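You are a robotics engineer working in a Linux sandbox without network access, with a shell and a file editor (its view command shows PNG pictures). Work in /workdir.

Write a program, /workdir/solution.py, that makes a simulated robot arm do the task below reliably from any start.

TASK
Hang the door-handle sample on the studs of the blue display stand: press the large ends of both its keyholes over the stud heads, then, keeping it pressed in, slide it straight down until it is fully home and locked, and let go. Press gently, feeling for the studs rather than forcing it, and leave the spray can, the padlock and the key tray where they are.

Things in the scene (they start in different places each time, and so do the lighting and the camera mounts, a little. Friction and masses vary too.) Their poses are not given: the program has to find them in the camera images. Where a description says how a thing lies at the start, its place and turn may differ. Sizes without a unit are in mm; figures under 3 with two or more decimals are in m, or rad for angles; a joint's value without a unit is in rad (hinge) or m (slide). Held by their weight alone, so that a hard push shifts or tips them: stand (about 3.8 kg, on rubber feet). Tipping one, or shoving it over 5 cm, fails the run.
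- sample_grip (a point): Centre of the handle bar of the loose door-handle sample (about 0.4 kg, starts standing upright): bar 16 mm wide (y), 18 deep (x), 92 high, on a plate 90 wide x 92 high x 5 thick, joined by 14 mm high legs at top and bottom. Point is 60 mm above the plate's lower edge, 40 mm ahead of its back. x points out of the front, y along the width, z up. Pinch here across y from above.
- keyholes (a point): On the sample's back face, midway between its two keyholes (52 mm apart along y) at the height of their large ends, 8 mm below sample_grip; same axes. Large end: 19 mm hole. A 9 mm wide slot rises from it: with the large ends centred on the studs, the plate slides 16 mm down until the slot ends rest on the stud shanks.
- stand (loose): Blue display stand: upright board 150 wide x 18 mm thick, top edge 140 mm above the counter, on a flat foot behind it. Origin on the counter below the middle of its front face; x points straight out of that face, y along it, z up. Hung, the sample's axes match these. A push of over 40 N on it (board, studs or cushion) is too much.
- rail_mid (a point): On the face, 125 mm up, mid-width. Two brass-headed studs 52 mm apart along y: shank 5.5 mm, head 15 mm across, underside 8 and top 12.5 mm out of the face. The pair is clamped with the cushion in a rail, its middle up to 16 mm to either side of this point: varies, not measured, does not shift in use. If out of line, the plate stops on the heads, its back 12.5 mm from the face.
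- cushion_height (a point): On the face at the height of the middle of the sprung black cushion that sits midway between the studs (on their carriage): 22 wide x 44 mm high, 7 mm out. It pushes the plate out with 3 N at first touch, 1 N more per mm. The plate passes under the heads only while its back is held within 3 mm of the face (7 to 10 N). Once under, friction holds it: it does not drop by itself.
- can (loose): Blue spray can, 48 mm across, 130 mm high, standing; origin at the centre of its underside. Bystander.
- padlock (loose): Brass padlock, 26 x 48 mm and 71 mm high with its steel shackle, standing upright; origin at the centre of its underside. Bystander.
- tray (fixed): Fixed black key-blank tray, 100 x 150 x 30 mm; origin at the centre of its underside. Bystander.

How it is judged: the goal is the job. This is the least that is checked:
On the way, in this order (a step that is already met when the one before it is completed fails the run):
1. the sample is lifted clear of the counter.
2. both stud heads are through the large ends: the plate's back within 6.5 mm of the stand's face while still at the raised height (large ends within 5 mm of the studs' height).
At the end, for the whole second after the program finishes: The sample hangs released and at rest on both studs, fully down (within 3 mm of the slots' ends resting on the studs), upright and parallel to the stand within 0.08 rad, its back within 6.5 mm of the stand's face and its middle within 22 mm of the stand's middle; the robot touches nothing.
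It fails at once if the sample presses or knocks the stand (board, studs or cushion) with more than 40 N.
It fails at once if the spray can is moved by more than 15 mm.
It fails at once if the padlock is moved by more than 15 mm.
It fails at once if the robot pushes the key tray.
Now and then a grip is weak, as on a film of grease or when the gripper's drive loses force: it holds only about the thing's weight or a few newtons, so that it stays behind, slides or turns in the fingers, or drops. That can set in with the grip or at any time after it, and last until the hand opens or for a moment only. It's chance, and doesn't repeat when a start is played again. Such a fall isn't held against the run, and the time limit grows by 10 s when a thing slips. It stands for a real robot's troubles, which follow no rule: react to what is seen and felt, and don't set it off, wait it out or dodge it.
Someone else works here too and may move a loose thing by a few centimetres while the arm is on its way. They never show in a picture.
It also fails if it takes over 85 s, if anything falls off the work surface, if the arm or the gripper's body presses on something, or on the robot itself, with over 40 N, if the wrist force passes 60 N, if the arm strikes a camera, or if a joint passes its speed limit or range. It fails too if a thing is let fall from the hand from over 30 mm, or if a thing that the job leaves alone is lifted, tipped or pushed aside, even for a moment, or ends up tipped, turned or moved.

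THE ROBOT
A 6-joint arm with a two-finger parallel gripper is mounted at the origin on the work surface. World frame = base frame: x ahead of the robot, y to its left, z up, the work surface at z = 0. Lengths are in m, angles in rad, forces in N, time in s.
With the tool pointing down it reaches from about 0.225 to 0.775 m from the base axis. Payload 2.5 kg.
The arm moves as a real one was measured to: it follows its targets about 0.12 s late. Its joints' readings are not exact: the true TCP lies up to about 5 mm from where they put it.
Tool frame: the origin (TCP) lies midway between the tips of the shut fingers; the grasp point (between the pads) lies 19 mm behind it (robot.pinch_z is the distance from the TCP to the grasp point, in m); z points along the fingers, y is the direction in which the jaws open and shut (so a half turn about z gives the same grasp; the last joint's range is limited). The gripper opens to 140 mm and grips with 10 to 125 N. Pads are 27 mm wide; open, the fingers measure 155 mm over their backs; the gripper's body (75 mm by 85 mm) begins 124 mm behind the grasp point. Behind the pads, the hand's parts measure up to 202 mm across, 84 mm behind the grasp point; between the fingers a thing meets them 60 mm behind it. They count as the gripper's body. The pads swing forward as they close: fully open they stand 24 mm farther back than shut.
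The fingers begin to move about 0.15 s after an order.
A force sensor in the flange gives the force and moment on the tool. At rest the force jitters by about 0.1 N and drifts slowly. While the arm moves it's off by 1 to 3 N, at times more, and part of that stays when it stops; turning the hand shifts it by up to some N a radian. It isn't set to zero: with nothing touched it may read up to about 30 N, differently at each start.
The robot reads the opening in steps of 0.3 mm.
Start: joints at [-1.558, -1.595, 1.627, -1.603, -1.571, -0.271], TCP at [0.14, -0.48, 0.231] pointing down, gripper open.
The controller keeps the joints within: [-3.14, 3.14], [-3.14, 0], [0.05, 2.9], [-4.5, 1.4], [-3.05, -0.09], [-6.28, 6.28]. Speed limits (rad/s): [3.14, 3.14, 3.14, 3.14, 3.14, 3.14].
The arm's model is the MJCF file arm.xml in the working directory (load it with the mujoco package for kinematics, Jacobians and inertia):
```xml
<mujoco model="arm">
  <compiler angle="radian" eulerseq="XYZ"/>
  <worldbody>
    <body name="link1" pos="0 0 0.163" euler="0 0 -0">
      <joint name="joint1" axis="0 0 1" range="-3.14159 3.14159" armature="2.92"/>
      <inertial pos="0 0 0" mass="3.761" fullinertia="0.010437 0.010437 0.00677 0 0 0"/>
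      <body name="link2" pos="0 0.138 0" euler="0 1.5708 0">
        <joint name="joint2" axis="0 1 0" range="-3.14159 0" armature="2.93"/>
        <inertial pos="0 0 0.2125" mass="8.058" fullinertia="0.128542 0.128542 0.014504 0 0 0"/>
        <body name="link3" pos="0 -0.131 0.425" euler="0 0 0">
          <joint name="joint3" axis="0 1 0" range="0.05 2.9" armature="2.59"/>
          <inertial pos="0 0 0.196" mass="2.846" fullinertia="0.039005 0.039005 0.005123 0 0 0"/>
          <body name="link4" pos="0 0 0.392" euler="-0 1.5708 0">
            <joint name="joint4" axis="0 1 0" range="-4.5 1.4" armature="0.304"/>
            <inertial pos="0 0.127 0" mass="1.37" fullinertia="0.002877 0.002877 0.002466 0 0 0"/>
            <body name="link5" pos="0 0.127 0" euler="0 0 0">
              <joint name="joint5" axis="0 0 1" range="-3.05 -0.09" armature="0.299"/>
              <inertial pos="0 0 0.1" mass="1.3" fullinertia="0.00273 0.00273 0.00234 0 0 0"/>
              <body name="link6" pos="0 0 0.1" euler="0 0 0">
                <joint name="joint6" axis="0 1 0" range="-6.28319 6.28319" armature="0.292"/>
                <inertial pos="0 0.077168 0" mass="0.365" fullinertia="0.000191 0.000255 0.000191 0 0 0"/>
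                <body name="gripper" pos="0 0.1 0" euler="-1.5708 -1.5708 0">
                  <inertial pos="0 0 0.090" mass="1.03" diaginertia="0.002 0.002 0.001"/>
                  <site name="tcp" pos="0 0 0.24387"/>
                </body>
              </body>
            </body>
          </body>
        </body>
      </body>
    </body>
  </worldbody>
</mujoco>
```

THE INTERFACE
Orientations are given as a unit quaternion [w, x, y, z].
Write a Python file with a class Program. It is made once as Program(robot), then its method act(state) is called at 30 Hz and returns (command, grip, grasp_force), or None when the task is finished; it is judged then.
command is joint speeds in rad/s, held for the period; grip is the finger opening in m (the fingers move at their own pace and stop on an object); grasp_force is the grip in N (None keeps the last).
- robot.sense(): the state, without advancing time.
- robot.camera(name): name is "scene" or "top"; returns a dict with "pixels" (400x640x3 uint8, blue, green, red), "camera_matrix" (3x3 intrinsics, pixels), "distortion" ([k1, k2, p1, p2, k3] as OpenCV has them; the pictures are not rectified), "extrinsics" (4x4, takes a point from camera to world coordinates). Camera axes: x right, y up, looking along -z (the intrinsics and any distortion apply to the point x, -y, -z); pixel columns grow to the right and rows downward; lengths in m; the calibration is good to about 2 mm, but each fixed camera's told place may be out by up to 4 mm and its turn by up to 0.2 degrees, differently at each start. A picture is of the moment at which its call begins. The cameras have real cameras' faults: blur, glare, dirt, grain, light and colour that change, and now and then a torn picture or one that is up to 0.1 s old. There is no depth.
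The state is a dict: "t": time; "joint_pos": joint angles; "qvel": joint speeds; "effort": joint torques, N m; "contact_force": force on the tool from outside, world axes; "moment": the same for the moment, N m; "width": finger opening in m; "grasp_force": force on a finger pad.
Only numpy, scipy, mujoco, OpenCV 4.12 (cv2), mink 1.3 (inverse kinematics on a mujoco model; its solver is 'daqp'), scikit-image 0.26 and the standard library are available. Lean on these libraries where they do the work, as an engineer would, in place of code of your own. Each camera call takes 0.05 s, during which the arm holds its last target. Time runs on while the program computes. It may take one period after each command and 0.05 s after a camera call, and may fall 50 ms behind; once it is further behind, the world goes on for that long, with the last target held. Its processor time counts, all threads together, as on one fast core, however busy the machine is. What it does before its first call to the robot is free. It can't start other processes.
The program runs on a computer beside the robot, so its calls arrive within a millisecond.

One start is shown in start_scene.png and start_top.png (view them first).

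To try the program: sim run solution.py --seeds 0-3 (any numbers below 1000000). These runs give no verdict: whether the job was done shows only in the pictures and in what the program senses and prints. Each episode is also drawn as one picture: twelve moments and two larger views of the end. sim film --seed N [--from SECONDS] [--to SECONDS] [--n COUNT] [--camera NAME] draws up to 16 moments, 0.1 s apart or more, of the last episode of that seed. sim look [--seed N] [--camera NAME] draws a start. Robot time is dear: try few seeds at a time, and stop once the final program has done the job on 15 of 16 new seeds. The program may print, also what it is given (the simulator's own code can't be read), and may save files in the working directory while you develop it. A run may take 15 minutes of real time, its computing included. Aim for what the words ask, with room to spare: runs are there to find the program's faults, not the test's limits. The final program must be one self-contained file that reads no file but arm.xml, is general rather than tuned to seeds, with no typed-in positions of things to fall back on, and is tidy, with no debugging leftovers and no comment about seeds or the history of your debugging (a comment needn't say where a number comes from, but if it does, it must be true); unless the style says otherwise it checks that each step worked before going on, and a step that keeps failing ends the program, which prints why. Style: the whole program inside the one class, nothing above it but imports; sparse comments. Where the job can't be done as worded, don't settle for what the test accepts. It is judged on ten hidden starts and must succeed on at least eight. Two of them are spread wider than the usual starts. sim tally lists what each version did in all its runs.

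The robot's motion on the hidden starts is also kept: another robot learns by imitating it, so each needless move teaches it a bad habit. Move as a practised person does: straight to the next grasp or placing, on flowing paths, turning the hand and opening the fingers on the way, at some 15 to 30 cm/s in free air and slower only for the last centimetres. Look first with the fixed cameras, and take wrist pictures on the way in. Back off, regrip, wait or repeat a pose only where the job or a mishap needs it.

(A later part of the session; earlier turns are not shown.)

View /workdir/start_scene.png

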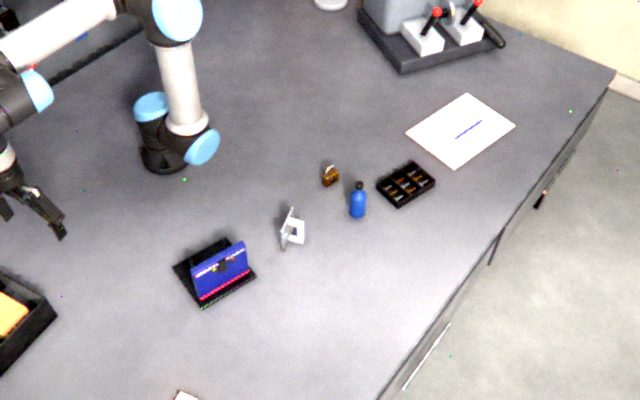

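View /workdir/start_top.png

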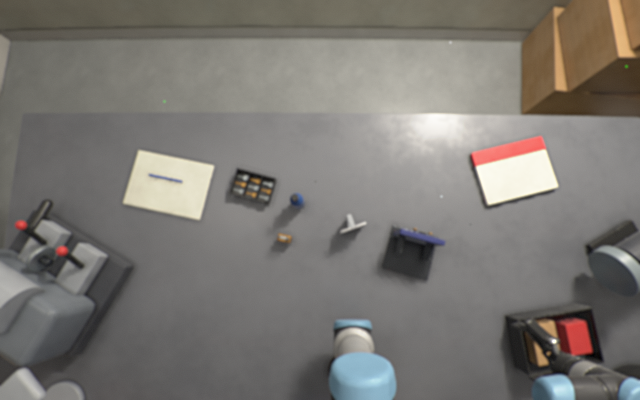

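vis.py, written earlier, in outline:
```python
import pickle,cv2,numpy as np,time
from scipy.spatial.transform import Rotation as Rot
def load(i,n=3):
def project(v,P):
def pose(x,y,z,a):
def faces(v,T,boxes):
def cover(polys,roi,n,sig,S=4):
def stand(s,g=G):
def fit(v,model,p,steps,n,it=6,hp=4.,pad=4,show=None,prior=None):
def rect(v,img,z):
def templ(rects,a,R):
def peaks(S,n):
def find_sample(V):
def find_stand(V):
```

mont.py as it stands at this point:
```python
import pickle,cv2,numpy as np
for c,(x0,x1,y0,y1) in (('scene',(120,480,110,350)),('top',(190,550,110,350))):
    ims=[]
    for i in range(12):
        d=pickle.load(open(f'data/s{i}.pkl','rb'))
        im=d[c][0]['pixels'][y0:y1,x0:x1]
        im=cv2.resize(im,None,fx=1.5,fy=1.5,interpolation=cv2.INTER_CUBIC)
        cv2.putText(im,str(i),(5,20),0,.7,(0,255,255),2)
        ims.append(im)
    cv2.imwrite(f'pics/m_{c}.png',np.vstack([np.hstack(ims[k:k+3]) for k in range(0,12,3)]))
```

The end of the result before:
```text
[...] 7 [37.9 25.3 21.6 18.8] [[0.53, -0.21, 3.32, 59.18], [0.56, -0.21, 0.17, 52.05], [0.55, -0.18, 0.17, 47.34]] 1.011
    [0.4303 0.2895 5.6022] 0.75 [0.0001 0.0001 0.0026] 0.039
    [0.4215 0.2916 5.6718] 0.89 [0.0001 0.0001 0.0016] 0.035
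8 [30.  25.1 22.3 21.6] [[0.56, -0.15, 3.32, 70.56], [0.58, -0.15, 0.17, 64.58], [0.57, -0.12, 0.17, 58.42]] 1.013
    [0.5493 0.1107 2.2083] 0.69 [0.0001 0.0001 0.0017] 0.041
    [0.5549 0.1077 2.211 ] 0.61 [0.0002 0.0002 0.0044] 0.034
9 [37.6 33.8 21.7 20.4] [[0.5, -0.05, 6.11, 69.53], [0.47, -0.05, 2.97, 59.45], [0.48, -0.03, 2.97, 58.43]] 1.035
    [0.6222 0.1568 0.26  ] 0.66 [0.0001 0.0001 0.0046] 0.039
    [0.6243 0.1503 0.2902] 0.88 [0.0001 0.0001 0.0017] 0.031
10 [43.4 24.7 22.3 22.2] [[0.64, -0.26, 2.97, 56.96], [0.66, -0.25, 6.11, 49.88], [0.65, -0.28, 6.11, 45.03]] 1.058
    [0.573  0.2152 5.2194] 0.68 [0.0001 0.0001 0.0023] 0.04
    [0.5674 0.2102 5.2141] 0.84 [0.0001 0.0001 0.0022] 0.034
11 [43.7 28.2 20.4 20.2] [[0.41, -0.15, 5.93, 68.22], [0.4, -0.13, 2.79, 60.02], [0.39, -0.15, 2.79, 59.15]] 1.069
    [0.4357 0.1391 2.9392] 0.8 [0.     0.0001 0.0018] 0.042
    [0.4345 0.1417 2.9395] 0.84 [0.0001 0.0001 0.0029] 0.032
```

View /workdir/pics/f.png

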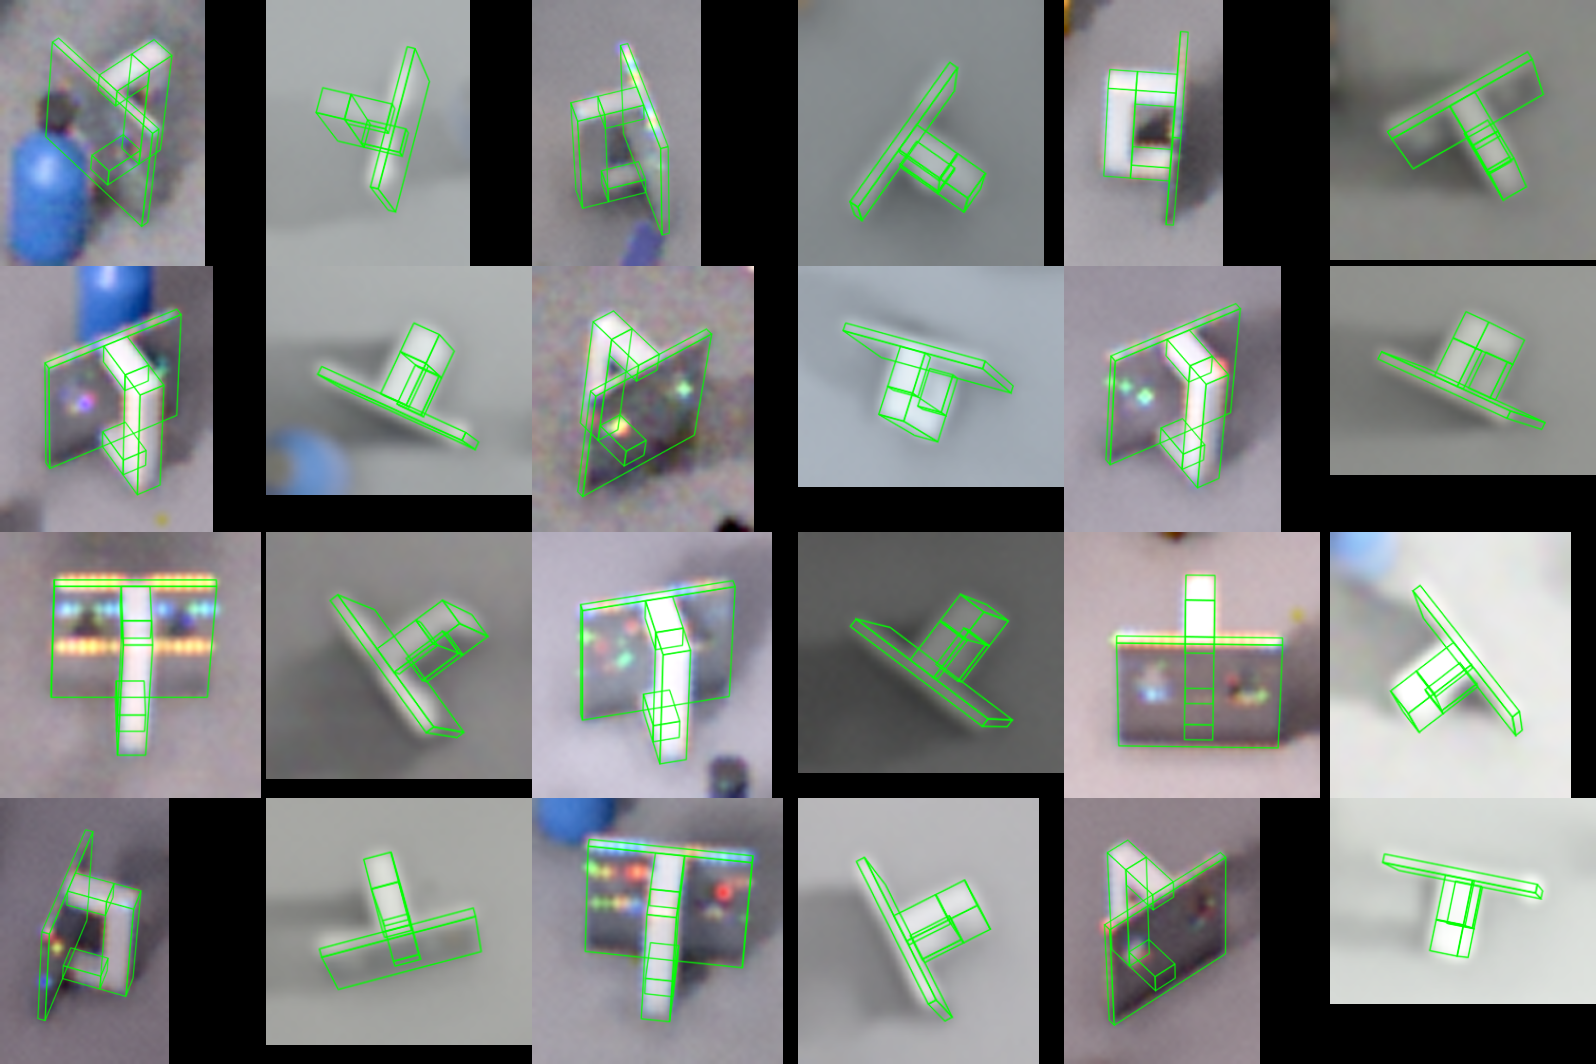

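```bash
cd /workdir; cat > st.py <<'E'
from vis import *
np.set_printoptions(precision=4,suppress=True,linewidth=170)
Vs=[load(i,5) for i in range(12)]
P={}
m=lambda v,p:faces(v,pose(p[0],p[1],0,p[2]),stand(p[3]))
for i,V in enumerate(Vs):
    x,y,a,_=find_stand(V)[0]
    if np.cos(a)<0: x,y,a=x-.018*np.cos(a),y-.018*np.sin(a),a-np.pi
    for v in V:
        c=[fit(v,m,(x,y,a,s),(.0015,.0015,.02,2),14,it=4) for s in(-10,0,10)]
        P[i,v['name']]=max(c,key=lambda q:q[1])[0]
keys=['fb','ff','fw','fh','rb','ry','rh','r0','r1','c','rail','redw','sh']
for rep in range(4):
    I=0;g=0
    for i,V in enumerate(Vs):
        v=V[0]
        def mm(v,p): return faces(v,pose(p[0],p[1],0,p[2]),stand(p[3],{**G,**dict(zip(keys,p[4:]))}))
        P[i,'scene']=fit(v,m,P[i,'scene'],(.0015,.0015,.02,2),14,it=2)[0]
        q,sc,sd,(Ii,gi)=fit(v,mm,list(P[i,'scene'])+[G[k] for k in keys],[.0015,.0015,.02,2]+[2]*len(keys),14,it=1)
        K=Ii[4:,:4]@np.linalg.inv(Ii[:4,:4]);I=I+Ii[4:,4:]-K@Ii[:4,4:];g=g+gi[4:]-K@gi[:4]
    d=np.clip(np.linalg.solve(I,g)*2*2,-6,6)
    for k,e in zip(keys,d):G[k]+=e
    print({k:round(float(G[k]),1) for k in keys})
sh=[]
for i,V in enumerate(Vs):
    for v in V:
        t=time.time()
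        p,sc,sd,_=fit(v,m,P[i,v['name']],(.0015,.0015,.02,2),14,show=sh);print(i,p,round(sc,2),sd,round(time.time()-t,2))
sheet(sh[:16],'pics/f.png',4,400)
E
OMP_NUM_THREADS=1 python3 st.py
```

View /workdir/pics/f.png

```text
{'fb': -134.8, 'ff': 28.3, 'fw': 83.6, 'fh': 12.7, 'rb': -73.3, 'ry': 50.5, 'rh': 95.0, 'r0': 14.0, 'r1': 28.9, 'c': 116.2, 'rail': 70.6, 'redw': 76.4, 'sh': 4.5}
{'fb': -138.0, 'ff': 26.3, 'fw': 85.1, 'fh': 14.2, 'rb': -73.7, 'ry': 50.2, 'rh': 98.8, 'r0': 12.6, 'r1': 28.1, 'c': 114.9, 'rail': 71.4, 'redw': 74.5, 'sh': 4.6}
{'fb': -138.8, 'ff': 25.7, 'fw': 86.1, 'fh': 11.0, 'rb': -74.4, 'ry': 50.0, 'rh': 97.6, 'r0': 14.1, 'r1': 28.1, 'c': 114.2, 'rail': 71.4, 'redw': 75.9, 'sh': 4.7}
{'fb': -138.1, 'ff': 25.9, 'fw': 86.2, 'fh': 12.4, 'rb': -74.0, 'ry': 50.1, 'rh': 98.6, 'r0': 11.8, 'r1': 28.5, 'c': 114.2, 'rail': 71.2, 'redw': 74.9, 'sh': 4.7}
0 [ 0.5015 -0.2173  5.9383  9.6047] 0.85 [0.     0.     0.0004 0.0709] 0.16
0 [ 0.5111 -0.2168  5.9439  2.8149] 0.55 [0.0001 0.0001 0.0011 0.2709] 0.11
1 [ 0.6253 -0.1174  0.3216 -4.9947] 0.7 [0.     0.     0.0005 0.1412] 0.16
1 [ 0.6196 -0.1094  0.3076 -4.8844] 0.55 [0.0001 0.0001 0.0013 0.2175] 0.11
2 [ 0.4193 -0.281   5.9941  1.4757] 0.86 [0.     0.     0.0003 0.0623] 0.15
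2 [ 0.4236 -0.2781  6.0138 -9.8302] 0.56 [0.0001 0.0001 0.0013 0.226 ] 0.11
3 [  0.4017  -0.1847   0.057  -14.6936] 0.87 [0.     0.     0.0003 0.0716] 0.16
3 [  0.3988  -0.182    0.0441 -19.4782] 0.68 [0.0001 0.0001 0.0008 0.1465] 0.09
4 [  0.5526  -0.2285   6.14   -14.7252] 0.72 [0.     0.     0.0004 0.0817] 0.16
4 [  0.5532  -0.2208   6.1294 -18.7713] 0.64 [0.0001 0.0001 0.0011 0.2666] 0.1
5 [ 0.5099 -0.1831  5.9878  2.6972] 0.88 [0.     0.     0.0003 0.0764] 0.15
5 [ 0.5157 -0.1783  5.9841 -2.8907] 0.57 [0.0001 0.0001 0.0011 0.2568] 0.11
6 [ 0.5257 -0.1142 -0.0833 14.5852] 0.88 [0.     0.     0.0003 0.0924] 0.16
6 [ 0.5209 -0.1124 -0.0783  7.5531] 0.59 [0.0001 0.0001 0.0011 0.2797] 0.1
7 [ 0.5532 -0.2019  0.2033 10.7427] 0.86 [0.     0.     0.0003 0.0642] 0.16
7 [ 0.5434 -0.1992  0.1964  6.6061] 0.64 [0.0001 0.0001 0.001  0.2001] 0.1
8 [ 0.5695 -0.1416  0.2001  8.2795] 0.77 [0.     0.     0.0004 0.0955] 0.16
8 [ 0.5761 -0.141   0.1796  2.1701] 0.7 [0.0001 0.0001 0.0009 0.3419] 0.1
9 [ 0.4931 -0.0463  6.0879 -8.1814] 0.88 [0.     0.     0.0003 0.0746] 0.14
9 [  0.4953  -0.0489   6.0909 -12.3379] 0.63 [0.0001 0.0001 0.001  0.1856] 0.1
10 [ 0.6562 -0.2569 -0.2489 -0.7612] 0.82 [0.     0.     0.0003 0.0601] 0.17
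10 [ 0.6505 -0.2612 -0.2499 -3.5335] 0.51 [0.0001 0.0001 0.0014 0.3314] 0.1
11 [  0.414   -0.151    5.9536 -12.5531] 0.83 [0.     0.     0.0004 0.0763] 0.13
11 [  0.4106  -0.1464   5.9512 -14.5821] 0.51 [0.0001 0.0001 0.0013 0.2041] 0.1
```

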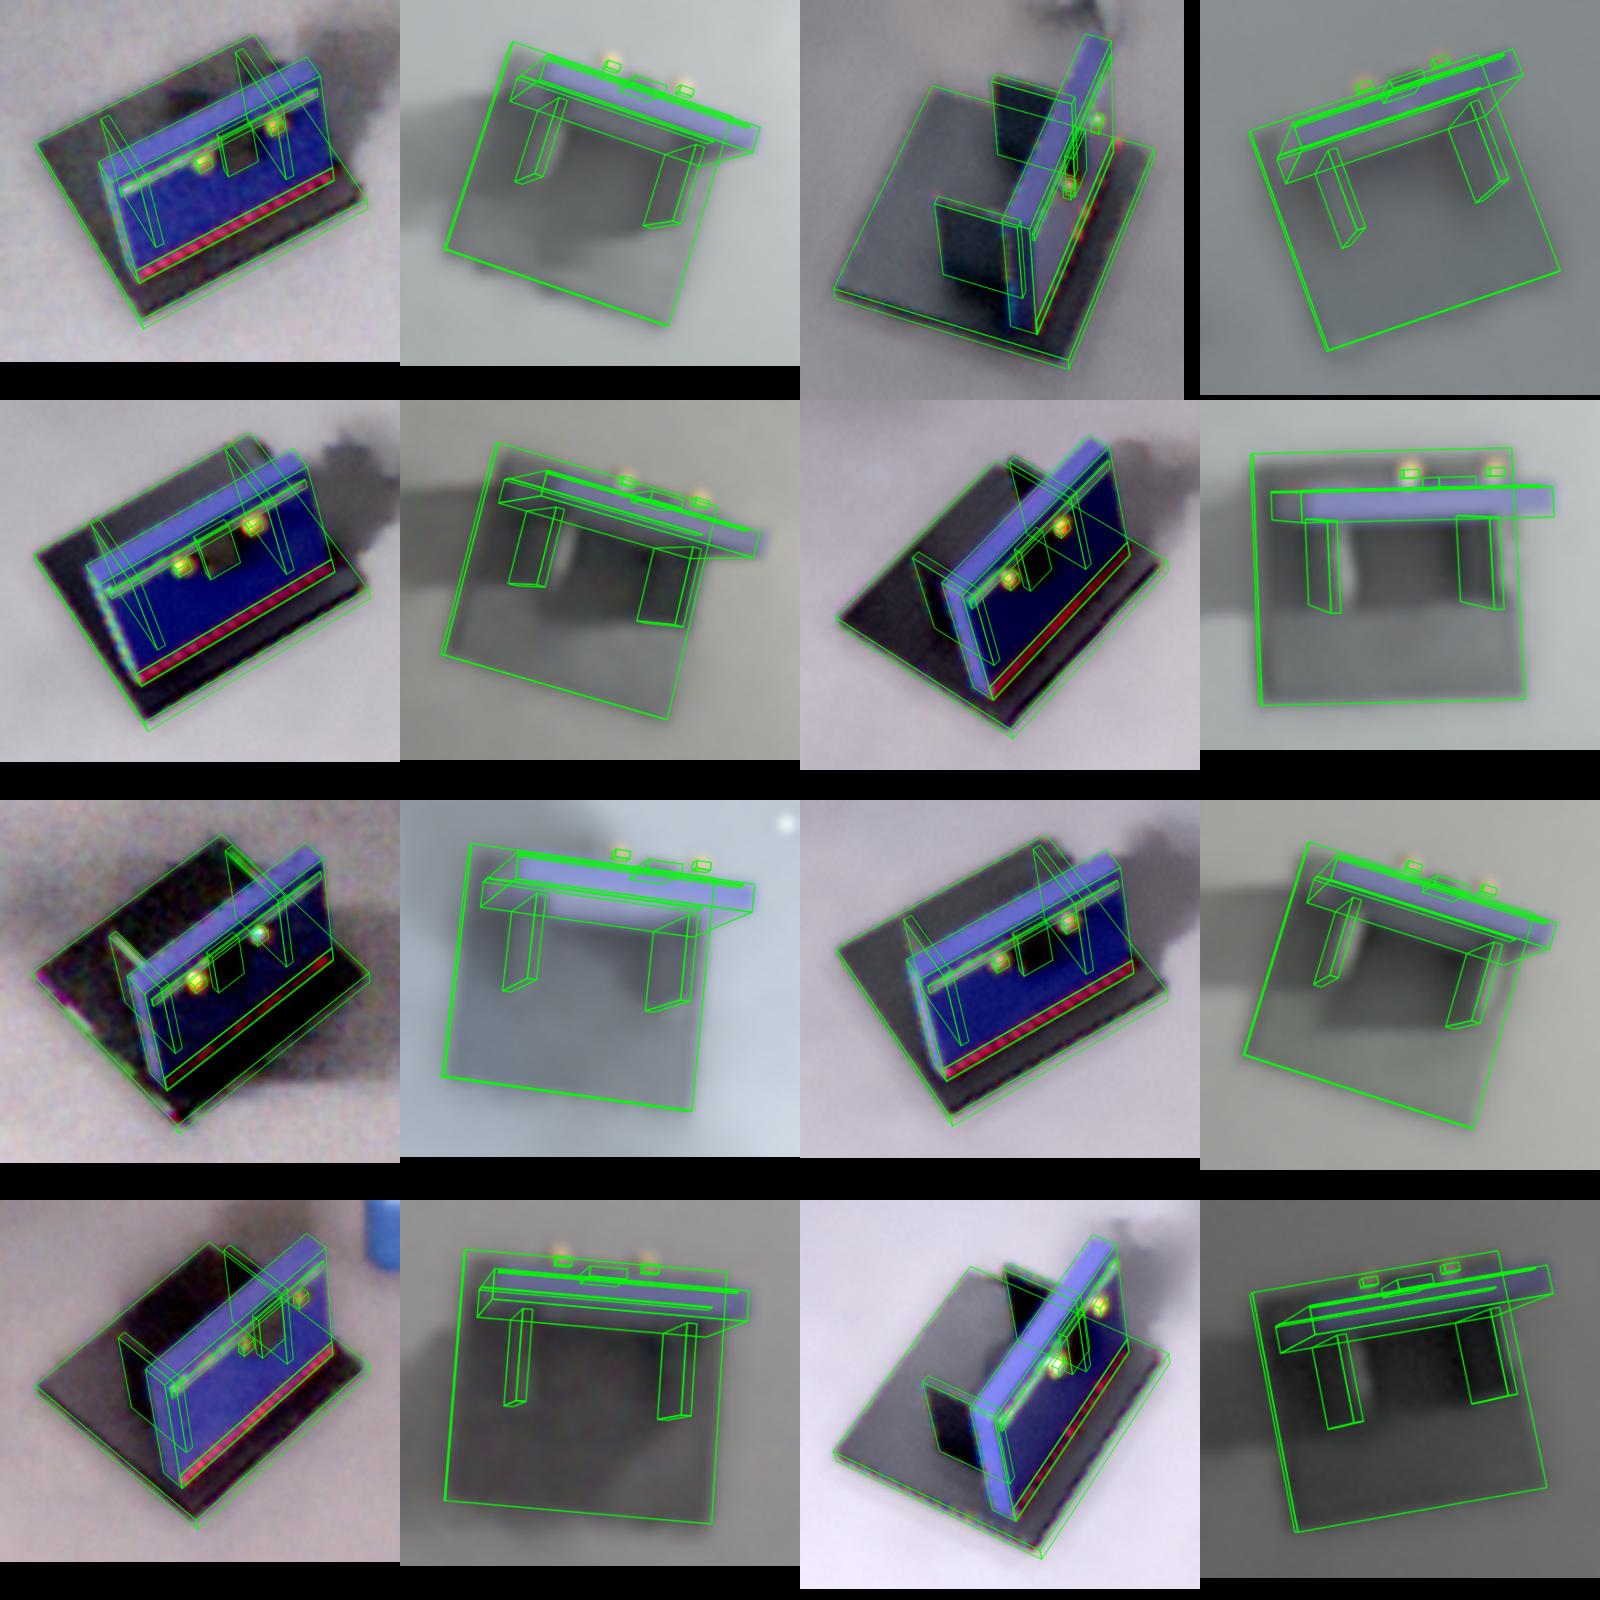

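```bash
cd /workdir; cat > st2.py <<'E'
from vis import *
import vis
np.set_printoptions(precision=4,suppress=True,linewidth=170)
G.update({'fb': -138., 'ff': 26, 'fw': 85, 'fh': 12, 'rb': -74.0, 'ry': 50., 'rh': 99, 'r0': 12, 'r1': 28.5, 'c': 114, 'rail': 71, 'redw': 75, 'sh': 5})
def st(s):
    b=stand(s);b[0]=(G['fb'],G['ff'],-G['fw'],G['fw'],4,12,(3,3,3),-1);return b
m=lambda v,p:faces(v,pose(p[0],p[1],0,p[2]),st(p[3]))
Vs=[load(i,3) for i in range(12)]
for i,V in enumerate(Vs):
    x,y,a,_=find_stand(V)[0]
    if np.cos(a)<0: x,y,a=x-.018*np.cos(a),y-.018*np.sin(a),a-np.pi
    c=find_sample(V)[0]
    sp=[fit(v,lambda v,p:faces(v,pose(p[0],p[1],0,p[2]),SAMPLE),c[:3],(.0015,.0015,.04),9)[0] for v in V]
    print(i,'sample diff',((sp[1]-sp[0])*1000).round(1))
    for lw in (1,.4,.15):
        o=[]
        for v in V:
            u=dict(v);g=v['img'].mean(2,keepdims=True);u['img']=v['img']-(1-lw)*g
            c=[fit(u,m,(x,y,a,s),(.0015,.0015,.02,2),14,it=4) for s in(-10,0,10)]
            p,sc,*_=fit(u,m,max(c,key=lambda q:q[1])[0],(.0015,.0015,.02,2),14,it=6)
            o.append(np.r_[p[0]*1000-np.sin(p[2])*p[3],p[1]*1000+np.cos(p[2])*p[3],p[2]*1000,p[3],sc*10])
        print('   ',lw,o[0].round(1),(o[1]-o[0]).round(1))
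E
OMP_NUM_THREADS=1 python3 st2.py
```

```text
0 sample diff [ 7.3 -4.8 -6.2]
    1 [ 504.1 -208.1 5941.4    9.9    8. ] [ 7.4 -5.8  9.4 -7.9 -3.4]
    0.4 [ 504.6 -208.  5939.6   10.2    8.2] [ 8.2 -4.8  7.6 -5.7 -1.6]
    0.15 [ 504.8 -207.8 5939.6   10.5    8.4] [ 8.4 -4.5  4.2 -4.6  0.4]
1 sample diff [ -5.    8.2 -22.7]
    1 [ 626.8 -122.2  324.1   -3.1    6.7] [ -5.9   8.1 -16.4  -5.8  -1.8]
    0.4 [ 626.9 -121.3  318.8   -2.     6.2] [-5.   7.2 -2.7 -5.7  1.1]
    0.15 [ 627.  -120.8  314.9   -1.7    5.8] [-5.2  6.8  2.1 -5.   3.2]
2 sample diff [ 5.6 -4.8  5.7]
    1 [ 419.2 -279.4 5996.4    1.5    7.9] [  1.9  -8.2  15.  -10.7  -2.5]
    0.4 [ 419.3 -279.4 5995.5    1.8    8.1] [ 2.6 -8.3  9.4 -9.7 -1.8]
    0.15 [ 419.6 -279.4 5993.8    2.5    8.3] [ 3.  -8.   7.5 -5.4 -0.3]
3 sample diff [-1.9 -0.5 10.1]
    1 [ 402.1 -199.4   63.2  -14.7    8.2] [ -2.4  -1.8 -21.6  -3.1  -1.4]
    0.4 [ 402.2 -199.3   58.7  -14.4    8.3] [-1.9 -2.6 -8.5 -4.2 -0.6]
    0.15 [ 402.1 -198.9   52.3  -14.3    8.4] [-1.1 -3.2  6.2 -3.9  0.5]
4 sample diff [ 0.9  4.8 16.5]
    1 [ 550.4 -243.1 6140.3  -14.9    7. ] [-0.6  4.2 -6.6 -3.1 -0.7]
    0.4 [ 550.7 -242.9 6139.   -14.3    6.2] [-0.2  4.3 -9.3 -2.8  1.7]
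    0.15 [ 551.1 -242.3 6137.3  -13.6    5.6] [-0.5  3.8 -9.8 -3.1  3.7]
5 sample diff [  7.5  -0.6 -18.1]
    1 [ 510.2 -180.3 5989.     2.9    8.1] [ 3.8 -0.  -2.  -6.2 -2.9]
    0.4 [ 510.6 -179.5 5989.     4.     8.4] [ 4.3 -0.4 -0.3 -6.2 -1.5]
    0.15 [ 511.1 -178.8 5990.2    5.1    8.7] [ 4.2 -0.8 -1.7 -6.5  0.2]
6 sample diff [-3.3 -2.8  4.8]
    1 [526.5 -99.4 -79.8  15.9   8.1] [-5.2 -5.6  6.2 -8.1 -2.3]
    0.4 [526.8 -99.5 -81.4  15.6   8.3] [-3.4 -3.8 -3.3 -5.1 -1.2]
    0.15 [527.  -99.6 -84.9  15.7   8.6] [-2.8 -3.1 -3.5 -3.9  0.1]
7 sample diff [-8.8  2.  69.6]
    1 [ 551.  -191.4  209.3   11.6    7.9] [-9.  -1.5 -6.  -6.5 -1.5]
    0.4 [ 551.3 -191.4  206.2   11.6    7.9] [-8.1 -1.6 -3.4 -6.3 -0.7]
    0.15 [ 551.7 -191.4  201.9   11.6    7.9] [-7.1 -2.1 -2.8 -4.5  0.9]
8 sample diff [ 5.6 -3.   2.7]
    1 [ 567.8 -133.6  199.3    8.1    7.4] [  7.   -4.9 -20.4  -5.1  -0.6]
    0.4 [ 567.9 -133.   197.9    8.9    7. ] [  7.   -4.6 -20.5  -5.    0.3]
    0.15 [ 568.  -132.7  195.4    9.2    6.7] [  7.   -4.5 -16.9  -5.    1.3]
9 sample diff [ 2.  -6.5 30.2]
    1 [ 491.1  -54.1 6093.9   -7.1    8.4] [ 1.7 -6.8  1.4 -5.2 -2.2]
    0.4 [ 491.4  -54.2 6089.1   -7.1    8.4] [ 3.2 -6.6  4.5 -4.3 -0.8]
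    0.15 [ 491.5  -54.3 6086.9   -7.4    8.5] [ 3.7 -6.4  6.  -3.4  0.7]
10 sample diff [-5.6 -4.9 -5.3]
    1 [ 655.7 -257.5 -243.3   -0.2    7.4] [-6.3 -7.2 15.7 -5.1 -2.9]
    0.4 [ 656.1 -257.3 -245.8    0.2    7.8] [-6.3 -6.2  9.1 -4.  -2. ]
    0.15 [ 656.3 -257.3 -246.8    0.6    8.3] [-6.4 -5.3  4.2 -2.9 -0.1]
11 sample diff [-1.2  2.5  0.3]
    1 [ 409.3 -162.5 5956.8  -12.     7.9] [-2.8  1.6  3.9 -7.1 -3.1]
    0.4 [ 409.8 -162.2 5956.1  -11.7    7.8] [-1.7  0.2  1.6 -6.4 -1.4]
    0.15 [ 410.3 -162.  5955.8  -11.5    7.8] [-1.6 -0.4 -0.7 -4.9  0.6]
```

```bash
cd /workdir; cat > base.py <<'E'
import cv2
import mink
import mujoco
import numpy as np
from scipy import fft
from scipy.spatial.transform import Rotation


class Program:
    DT = 1 / 30
    # Boxes in mm: x, y and z ranges, then the colour class of the faces normal to x, y and z.
    SAMPLE = [(0, 5, -45, 45, 0, 92, 1, 2, 3), (5, 31, -8, 8, 0, 14, 4, 5, 6),
              (5, 31, -8, 8, 78, 92, 4, 5, 7), (31, 49, -8, 8, 0, 92, 8, 5, 7)]
    FOOT = [(-138, 26, -85, 85, 4, 12, 1, 1, 1)]
    BOARD = [(-18, 0, -75, 75, 12, 140, 2, 3, 4), (-74, -18, -53, -47, 12, 99, 5, 5, 6),
             (-74, -18, 47, 53, 12, 99, 5, 5, 6), (0, .5, -75, 75, 12, 28.5, 7, 7, 7),
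             (0, 1, -71, 71, 121, 129, 8, 8, 8)]
    CARRIAGE = [(1, 7, -11, 11, 92, 136, 9, 9, 10), (7, 12, -31, -21, 120, 130, 11, 11, 11),
                (7, 12, 21, 31, 120, 130, 11, 11, 11)]
    CORNERS = np.array([[i >> 2 & 1, i >> 1 & 1, i & 1] for i in range(8)])
    FACES = np.array([[[0, 1, 3, 2], [4, 5, 7, 6]], [[0, 1, 5, 4], [2, 3, 7, 6]], [[0, 2, 6, 4], [1, 3, 7, 5]]])
    GRIP = np.array([.040, 0, .060])
    KEYHOLES = np.array([0, 0, .052])
    CELL = .003

    def __init__(self, robot):
        cv2.setNumThreads(1)
        self.robot = robot
        self.model = mujoco.MjModel.from_xml_path('arm.xml')
        self.config = mink.Configuration(self.model)
        self.sensed = mink.Configuration(self.model)
        self.task = mink.FrameTask('tcp', 'site', position_cost=1., orientation_cost=.3)
        self.limits = [mink.ConfigurationLimit(self.model)]
        self.grid = np.stack(np.meshgrid(.1 + self.CELL * np.arange(256), -.55 + self.CELL * np.arange(384), indexing='ij'), -1)
        self.headings = np.arange(36) * np.pi / 18
        self.sample_bank = self.templates([(-1, 6, -45, 45), (6, 49, -8, 8)])
        self.stand_bank = self.templates([(-18, 0, -75, 75)])
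        self.state = robot.sense()
        self.config.update(self.state['joint_pos'])
        self.base = self.hand(self.config)
        self.target = self.base.copy()
        self.strokes = []
        self.opening, self.squeeze = .14, 80.
        self.script = self.job()

    def act(self, state):
        self.state = state
        try:
            next(self.script)
        except StopIteration:
            return None
        return self.follow(), self.opening, self.squeeze

    # ---- geometry

    @staticmethod
    def pose(xyz=(0, 0, 0), turn=(0, 0, 0)):
        T = np.eye(4)
        T[:3, :3] = Rotation.from_rotvec(turn).as_matrix()
        T[:3, 3] = xyz
        return T

    def flat(self, p):
        return self.pose((p[0], p[1], 0), (0, 0, p[2]))

    @staticmethod
    def wrap(a):
        return (a + np.pi) % (2 * np.pi) - np.pi

    def hand(self, config=None):
        if config is None:
            config = self.sensed
            config.update(self.state['joint_pos'])
        return config.get_transform_frame_to_world('tcp', 'site').as_matrix() @ self.pose((0, 0, -self.robot.pinch_z))

    # ---- motion: the hand's path is a sum of overlapping smooth strokes

    def compose(self, share):
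        T = self.base.copy()
        for s in self.strokes:
            k = share(s)
            T[:3, 3] += k * s['move']
            T[:3, :3] = Rotation.from_rotvec(k * s['turn']).as_matrix() @ T[:3, :3]
        return T

    def goal(self):
        return self.compose(lambda s: 1.)

    @staticmethod
    def progress(s):
        t, ramp, span = np.clip(s['t'], 0, s['span']), s['ramp'], s['span']
        rise = lambda u: 0. if u < 0 else u - ramp / 2 if u > ramp else (u - ramp / np.pi * np.sin(np.pi * u / ramp)) / 2
        return (rise(t) - rise(t - span + ramp)) / (span - ramp)

    def stroke(self, move=(0, 0, 0), turn=(0, 0, 0), speed=.28, ramp=.5, delay=0.):
        move, turn = np.array(move, float), np.array(turn, float)
        span = ramp + max(ramp, np.linalg.norm(move) / speed, np.linalg.norm(turn) / 1.5)
        self.strokes.append(dict(move=move, turn=turn, t=-delay, span=span, ramp=ramp))
        return span

    def stroke_to(self, T, **options):
        G = self.goal()
        return self.stroke(T[:3, 3] - G[:3, 3], Rotation.from_matrix(T[:3, :3] @ G[:3, :3].T).as_rotvec(), **options)

    def remaining(self):
        return max([s['span'] - s['t'] for s in self.strokes], default=0.)

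    def until(self, left=0.):
        while self.remaining() > left:
            yield

    def wait(self, seconds):
        for _ in range(round(seconds / self.DT)):
            yield

    def halt(self):
        self.base, self.strokes = self.target.copy(), []

    def follow(self):
        for s in self.strokes:
            s['t'] += self.DT
        self.target = self.compose(self.progress)
        if self.remaining() <= 0:
            self.halt()
        self.task.set_target(mink.SE3.from_matrix(self.target @ self.pose((0, 0, self.robot.pinch_z))))
        start = self.config.q
        for _ in range(2):
            self.config.integrate_inplace(mink.solve_ik(self.config, [self.task], self.DT, 'daqp', 1e-6, limits=self.limits), self.DT)
        speed = (self.config.q - start) / self.DT
        speed /= max(1., np.abs(speed).max() / 2.4)
        self.config.update(start + speed * self.DT)
        return speed

    # ---- vision

    def picture(self, name, count=1):
        frames = [self.robot.camera(name) for _ in range(count)]
        f = frames[0]
        image = np.mean([g['pixels'] for g in frames], 0, dtype=np.float32)
        return dict(image=image, K=f['camera_matrix'], k1=f['distortion'][0], T=f['extrinsics'], blur=.8 if name == 'scene' else 1.1)

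    @staticmethod
    def project(view, points):
        c = (points - view['T'][:3, 3]) @ view['T'][:3, :3]
        n = c[..., :2] * (1, -1) / -c[..., 2:]
        return n * (1 + view['k1'] * (n * n).sum(-1, keepdims=True)) * np.diag(view['K'])[:2] + view['K'][:2, 2]

    def templates(self, rectangles):
        u = (np.arange(183) - 91) * self.CELL * 1000 / 3
        x, y = np.meshgrid(u, u, indexing='ij')
        bank = np.zeros((len(self.headings),) + self.grid.shape[:2], np.float32)
        for t, a in zip(bank, self.headings):
            lx, ly = x * np.cos(a) + y * np.sin(a), y * np.cos(a) - x * np.sin(a)
            m = sum((lx > r[0]) & (lx < r[1]) & (ly > r[2]) & (ly < r[3]) for r in rectangles).astype(np.float32)
            m = cv2.resize(m, (61, 61), interpolation=cv2.INTER_AREA)
            m = cv2.GaussianBlur(m, (0, 0), 1) - cv2.GaussianBlur(m, (0, 0), 3)
            t[:61, :61] = m / np.linalg.norm(m)
        return fft.rfft2(np.roll(bank, (-30, -30), (1, 2))).conj()

    def candidates(self, views, feature, height, bank, count, near=None):
        total = 0
        for view in views:
            uv = self.project(view, np.dstack([self.grid, np.full(self.grid.shape[:2], height)])).astype(np.float32)
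            r = cv2.remap(feature(view['image']), uv, None, cv2.INTER_LINEAR, borderMode=cv2.BORDER_REPLICATE)
            r -= cv2.GaussianBlur(r, (0, 0), 3)
            total = total + r / np.sqrt(cv2.blur(r * r, (35, 35)) + 5)
        scores = fft.irfft2(bank * fft.rfft2(total))
        best, found = scores.max(0), []
        if near is not None:
            best[np.linalg.norm(self.grid - near[:2], axis=2) > .09] = -99
        for _ in range(count):
            i, j = np.unravel_index(best.argmax(), best.shape)
            found.append(np.r_[self.grid[i, j], self.headings[scores[:, i, j].argmax()]])
            best[max(i - 4, 0):i + 5, max(j - 4, 0):j + 5] = -99
        return found

    @staticmethod
    def shiny(image):
        g = cv2.GaussianBlur(np.minimum(np.minimum(image[..., 0], image[..., 1]), image[..., 2]), (0, 0), .7)
        return g - cv2.medianBlur(g.astype(np.uint8), 15)

    @staticmethod
    def blue(image):
        return cv2.GaussianBlur(image[..., 0] - np.maximum(image[..., 1], image[..., 2]), (0, 0), 1)

    def faces(self, view, T, boxes, first=0):
        boxes = np.array(boxes, float)
        B = boxes[:, :6].reshape(-1, 3, 2) / 1000
        eye = (view['T'][:3, 3] - T[:3, 3]) @ T[:3, :3]
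        uv = self.project(view, (B[:, None, :, 0] + self.CORNERS * (B[:, None, :, 1] - B[:, None, :, 0])) @ T[:3, :3].T + T[:3, 3])
        return [(uv[i, self.FACES[a, int(eye[a] > B[i, a, 1])]], first + int(boxes[i, 6 + a]))
                for i in np.argsort(B.mean(2) @ (np.sign(eye) * (100, 1, .1)))
                for a in range(3) if not B[i, a, 0] <= eye[a] <= B[i, a, 1]]

    def sample_faces(self, view, p):
        return self.faces(view, self.flat(p), self.SAMPLE)

    def stand_faces(self, view, p):
        T = self.flat(p)
        carriage = np.array(self.CARRIAGE) + 1000 * p[3] * np.array([0, 0, 1, 1, 0, 0, 0, 0, 0])
        return self.faces(view, T, self.FOOT) + self.faces(view, T, np.vstack([self.BOARD, carriage]))

    def fit(self, view, draw, p, steps, rounds, grey=1.):
        """Gauss-Newton fit of drawn faces, their colours free, to the picture. Returns the pose and the share explained."""
        p, steps = np.array(p, float), np.array(steps)
        polygons = draw(view, p)
        classes = max(c for _, c in polygons) + 1
        corners = np.vstack([f for f, _ in polygons])
        x, y = np.maximum(corners.min(0) - 8, 0).astype(int)
        image = view['image'][y:int(corners[:, 1].max()) + 9, x:int(corners[:, 0].max()) + 9]
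        h, w = image.shape[:2]
        cells = (np.arange(4 * h) // 4 * w * classes)[:, None] + np.arange(4 * w) // 4 * classes

        def labels(q):
            out = np.zeros((4 * h, 4 * w), np.uint8)
            for f, c in draw(view, q):
                cv2.fillConvexPoly(out, np.round((f - (x, y)) * 64 + 24).astype(np.int32), c, 8, 4)
            return out

        def band(a, blur=view['blur']):
            a = cv2.GaussianBlur(a, (0, 0), blur)
            return (a - cv2.blur(cv2.blur(a, (9, 9)), (9, 9))).reshape(h * w, -1)

        seen = band(image - (1 - grey) * image.mean(2, keepdims=True), .6)
        for k in range(rounds + 1):
            cover = np.bincount((cells + labels(p)).ravel(), minlength=h * w * classes).reshape(h, w, -1).astype(np.float32) / 16
            used = cv2.dilate((cover[..., 0] < .7).astype(np.uint8), np.ones((7, 7), np.uint8)).ravel() > 0
            A, b = band(cover)[used, 1:], seen[used]
            weight = np.ones((len(b), 1), np.float32)
            for _ in range(2):
                solver = np.linalg.inv((A * weight).T @ A + .02 * np.eye(classes - 1, dtype=np.float32)) @ (A * weight).T
                colours = solver @ b
                error = b - A @ colours
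                square = (error * error).sum(1, keepdims=True)
                weight = 1 / (1 + square / (6 * np.median(square) + 1))
            if k == rounds:
                return p, 1 - square.sum() / (b * b).sum()
            palette = np.zeros((256, 1, 3), np.float32)
            palette[1:classes, 0] = colours
            paint = lambda q: cv2.resize(cv2.LUT(cv2.merge([labels(q)] * 3), palette), (w, h), interpolation=cv2.INTER_AREA)
            J = [band(paint(p + d) - paint(p - d))[used] / 2 for d in np.diag(steps)]
            J = np.array([(D - A @ (solver @ D)).ravel() for D in J])
            Jw = J * np.repeat(weight, 3) / (weight * square).mean()
            p += steps * np.clip(1.4 * np.linalg.solve(Jw @ J.T + np.eye(len(p)), Jw @ error.ravel()), -3, 3)
            yield

    @staticmethod
    def finish(work):
        try:
            while True:
                next(work)
        except StopIteration as end:
            return end.value

    def fit_sample(self, view, p, rounds=5):
        return self.fit(view, self.sample_faces, p, (.0015, .0015, .04), rounds)

    def fit_stand(self, view, p, rounds=5):
        return self.fit(view, self.stand_faces, p, (.0015, .0015, .02, .002), rounds, .3)

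    def find_sample(self, views, near=None):
        best = None
        for p in self.candidates(views, self.shiny, .092, self.sample_bank, 3, near):
            fits = [self.finish(self.fit_sample(v, p)) for v in views]
            score = np.mean([s for _, s in fits])
            if best is None or score > best[1]:
                best = [q for q, _ in fits], score
            if score > .62:
                break
        return best

    def find_stand(self, views, near=None):
        x, y, a = self.candidates(views, self.blue, .14, self.stand_bank, 1, near)[0]
        starts = [(x, y, a, 0), (x - .018 * np.cos(a), y - .018 * np.sin(a), a - np.pi, 0)]
        p = max((self.finish(self.fit_stand(views[0], p, 2)) for p in starts), key=lambda f: f[1])[0]
        shifts = [np.r_[p[:3], s] for s in np.arange(-.016, .017, .004)]
        p = max((self.finish(self.fit_stand(views[0], p, 0)) for p in shifts), key=lambda f: f[1])[0]
        fits = [self.finish(self.fit_stand(views[0], p))]
        fits += [self.finish(self.fit_stand(v, fits[0][0])) for v in views[1:]]
        return [q for q, _ in fits], fits[0][1]
E
cat > t1.py <<'E'
import pickle,time,numpy as np
from base import Program
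np.set_printoptions(precision=4,suppress=True,linewidth=170)
class R:
    pinch_z=.0188
    def __init__(s,i): s.d=pickle.load(open(f'data/s{i}.pkl','rb'));s.n=0
    def sense(s): return s.d['st']
    def camera(s,c): s.n+=1;return s.d[c][s.n%5]
Program.job=lambda s:None
for i in range(12):
    P=Program(R(i));V=[P.picture(c,2) for c in('scene','top')]
    t=time.time();a=P.find_sample(V);t1=time.time();b=P.find_stand(V);t2=time.time()
    print(i,*a[0],round(a[1],2),*b[0],round(b[1],2),round(t1-t,2),round(t2-t1,2))
t=time.time();P.stroke((.1,0,0));print(P.follow(),time.time()-t,P.base)
E
OMP_NUM_THREADS=1 python3 t1.py
```

```text
0 [0.6086 0.1909 1.338 ] [0.6158 0.186  1.3297] 0.68 [ 0.5013 -0.2176  5.9406  0.0102] [ 0.5112 -0.2178  5.9457  0.0057] 0.82 0.34 0.33
1 [0.5049 0.0613 4.0963] [0.4995 0.0697 4.0754] 0.78 [ 0.6263 -0.1193  0.3175 -0.0021] [ 0.6197 -0.1074  0.3155 -0.007 ] 0.59 0.16 0.33
2 [0.6249 0.2201 3.686 ] [0.6306 0.2157 3.696 ] 0.82 [ 0.4189 -0.2811 -0.2872  0.0019] [ 0.4238 -0.2813 -0.2797 -0.0061] 0.81 0.36 0.35
3 [0.4758 0.2105 5.8687] [0.4739 0.21   5.8789] 0.83 [ 0.4014 -0.1848  0.0573 -0.0144] [ 0.3997 -0.1834  0.0553 -0.0187] 0.83 0.14 0.34
4 [0.5996 0.3506 2.8479] [0.6007 0.3552 2.8622] 0.74 [ 0.5529 -0.2288  6.1384 -0.014 ] [ 0.5531 -0.2219  6.1276 -0.0169] 0.56 0.13 0.36
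5 [0.4676 0.3921 5.8967] [0.475  0.3916 5.8752] 0.82 [ 0.5095 -0.1835 -0.294   0.0044] [ 0.5156 -0.1781 -0.2927 -0.0018] 0.84 0.27 0.33
6 [0.4766 0.3055 5.3694] [0.4734 0.303  5.3696] 0.71 [ 0.5256 -0.1152 -0.0836  0.0157] [ 0.5228 -0.114  -0.0857  0.0106] 0.83 0.13 0.33
7 [0.4301 0.2895 5.6034] [0.4215 0.2914 5.6736] 0.82 [ 0.5538 -0.2028  0.2053  0.0115] [ 0.5455 -0.2006  0.2008  0.0075] 0.78 0.13 0.34
8 [0.5492 0.1107 2.2078] [0.5563 0.109  2.1988] 0.68 [ 0.5696 -0.1417  0.1978  0.009 ] [ 0.5757 -0.1419  0.1765  0.0047] 0.68 0.13 0.33
9 [0.6222 0.157  0.2554] [0.6242 0.1503 0.2886] 0.77 [ 0.4928 -0.0473 -0.1953 -0.0071] [ 0.497  -0.0497 -0.1894 -0.0112] 0.84 0.13 0.32
10 [0.573  0.2152 5.2186] [0.5673 0.2103 5.2137] 0.77 [ 0.6561 -0.2576  6.0365  0.0004] [ 0.6508 -0.2591  6.0404 -0.0041] 0.79 0.13 0.36
11 [0.4356 0.1392 2.9395] [0.4347 0.1421 2.9376] 0.77 [ 0.4137 -0.151  -0.3268 -0.0117] [ 0.4111 -0.146  -0.3274 -0.0156] 0.77 0.12 0.32
[ 0.0015  0.0005 -0.0005 -0.     -0.      0.0015] 0.0026519298553466797 [[ 0.28 -0.96 -0.    0.14]
 [-0.96 -0.28 -0.   -0.48]
 [ 0.    0.   -1.    0.25]
 [ 0.    0.    0.    1.  ]]
```

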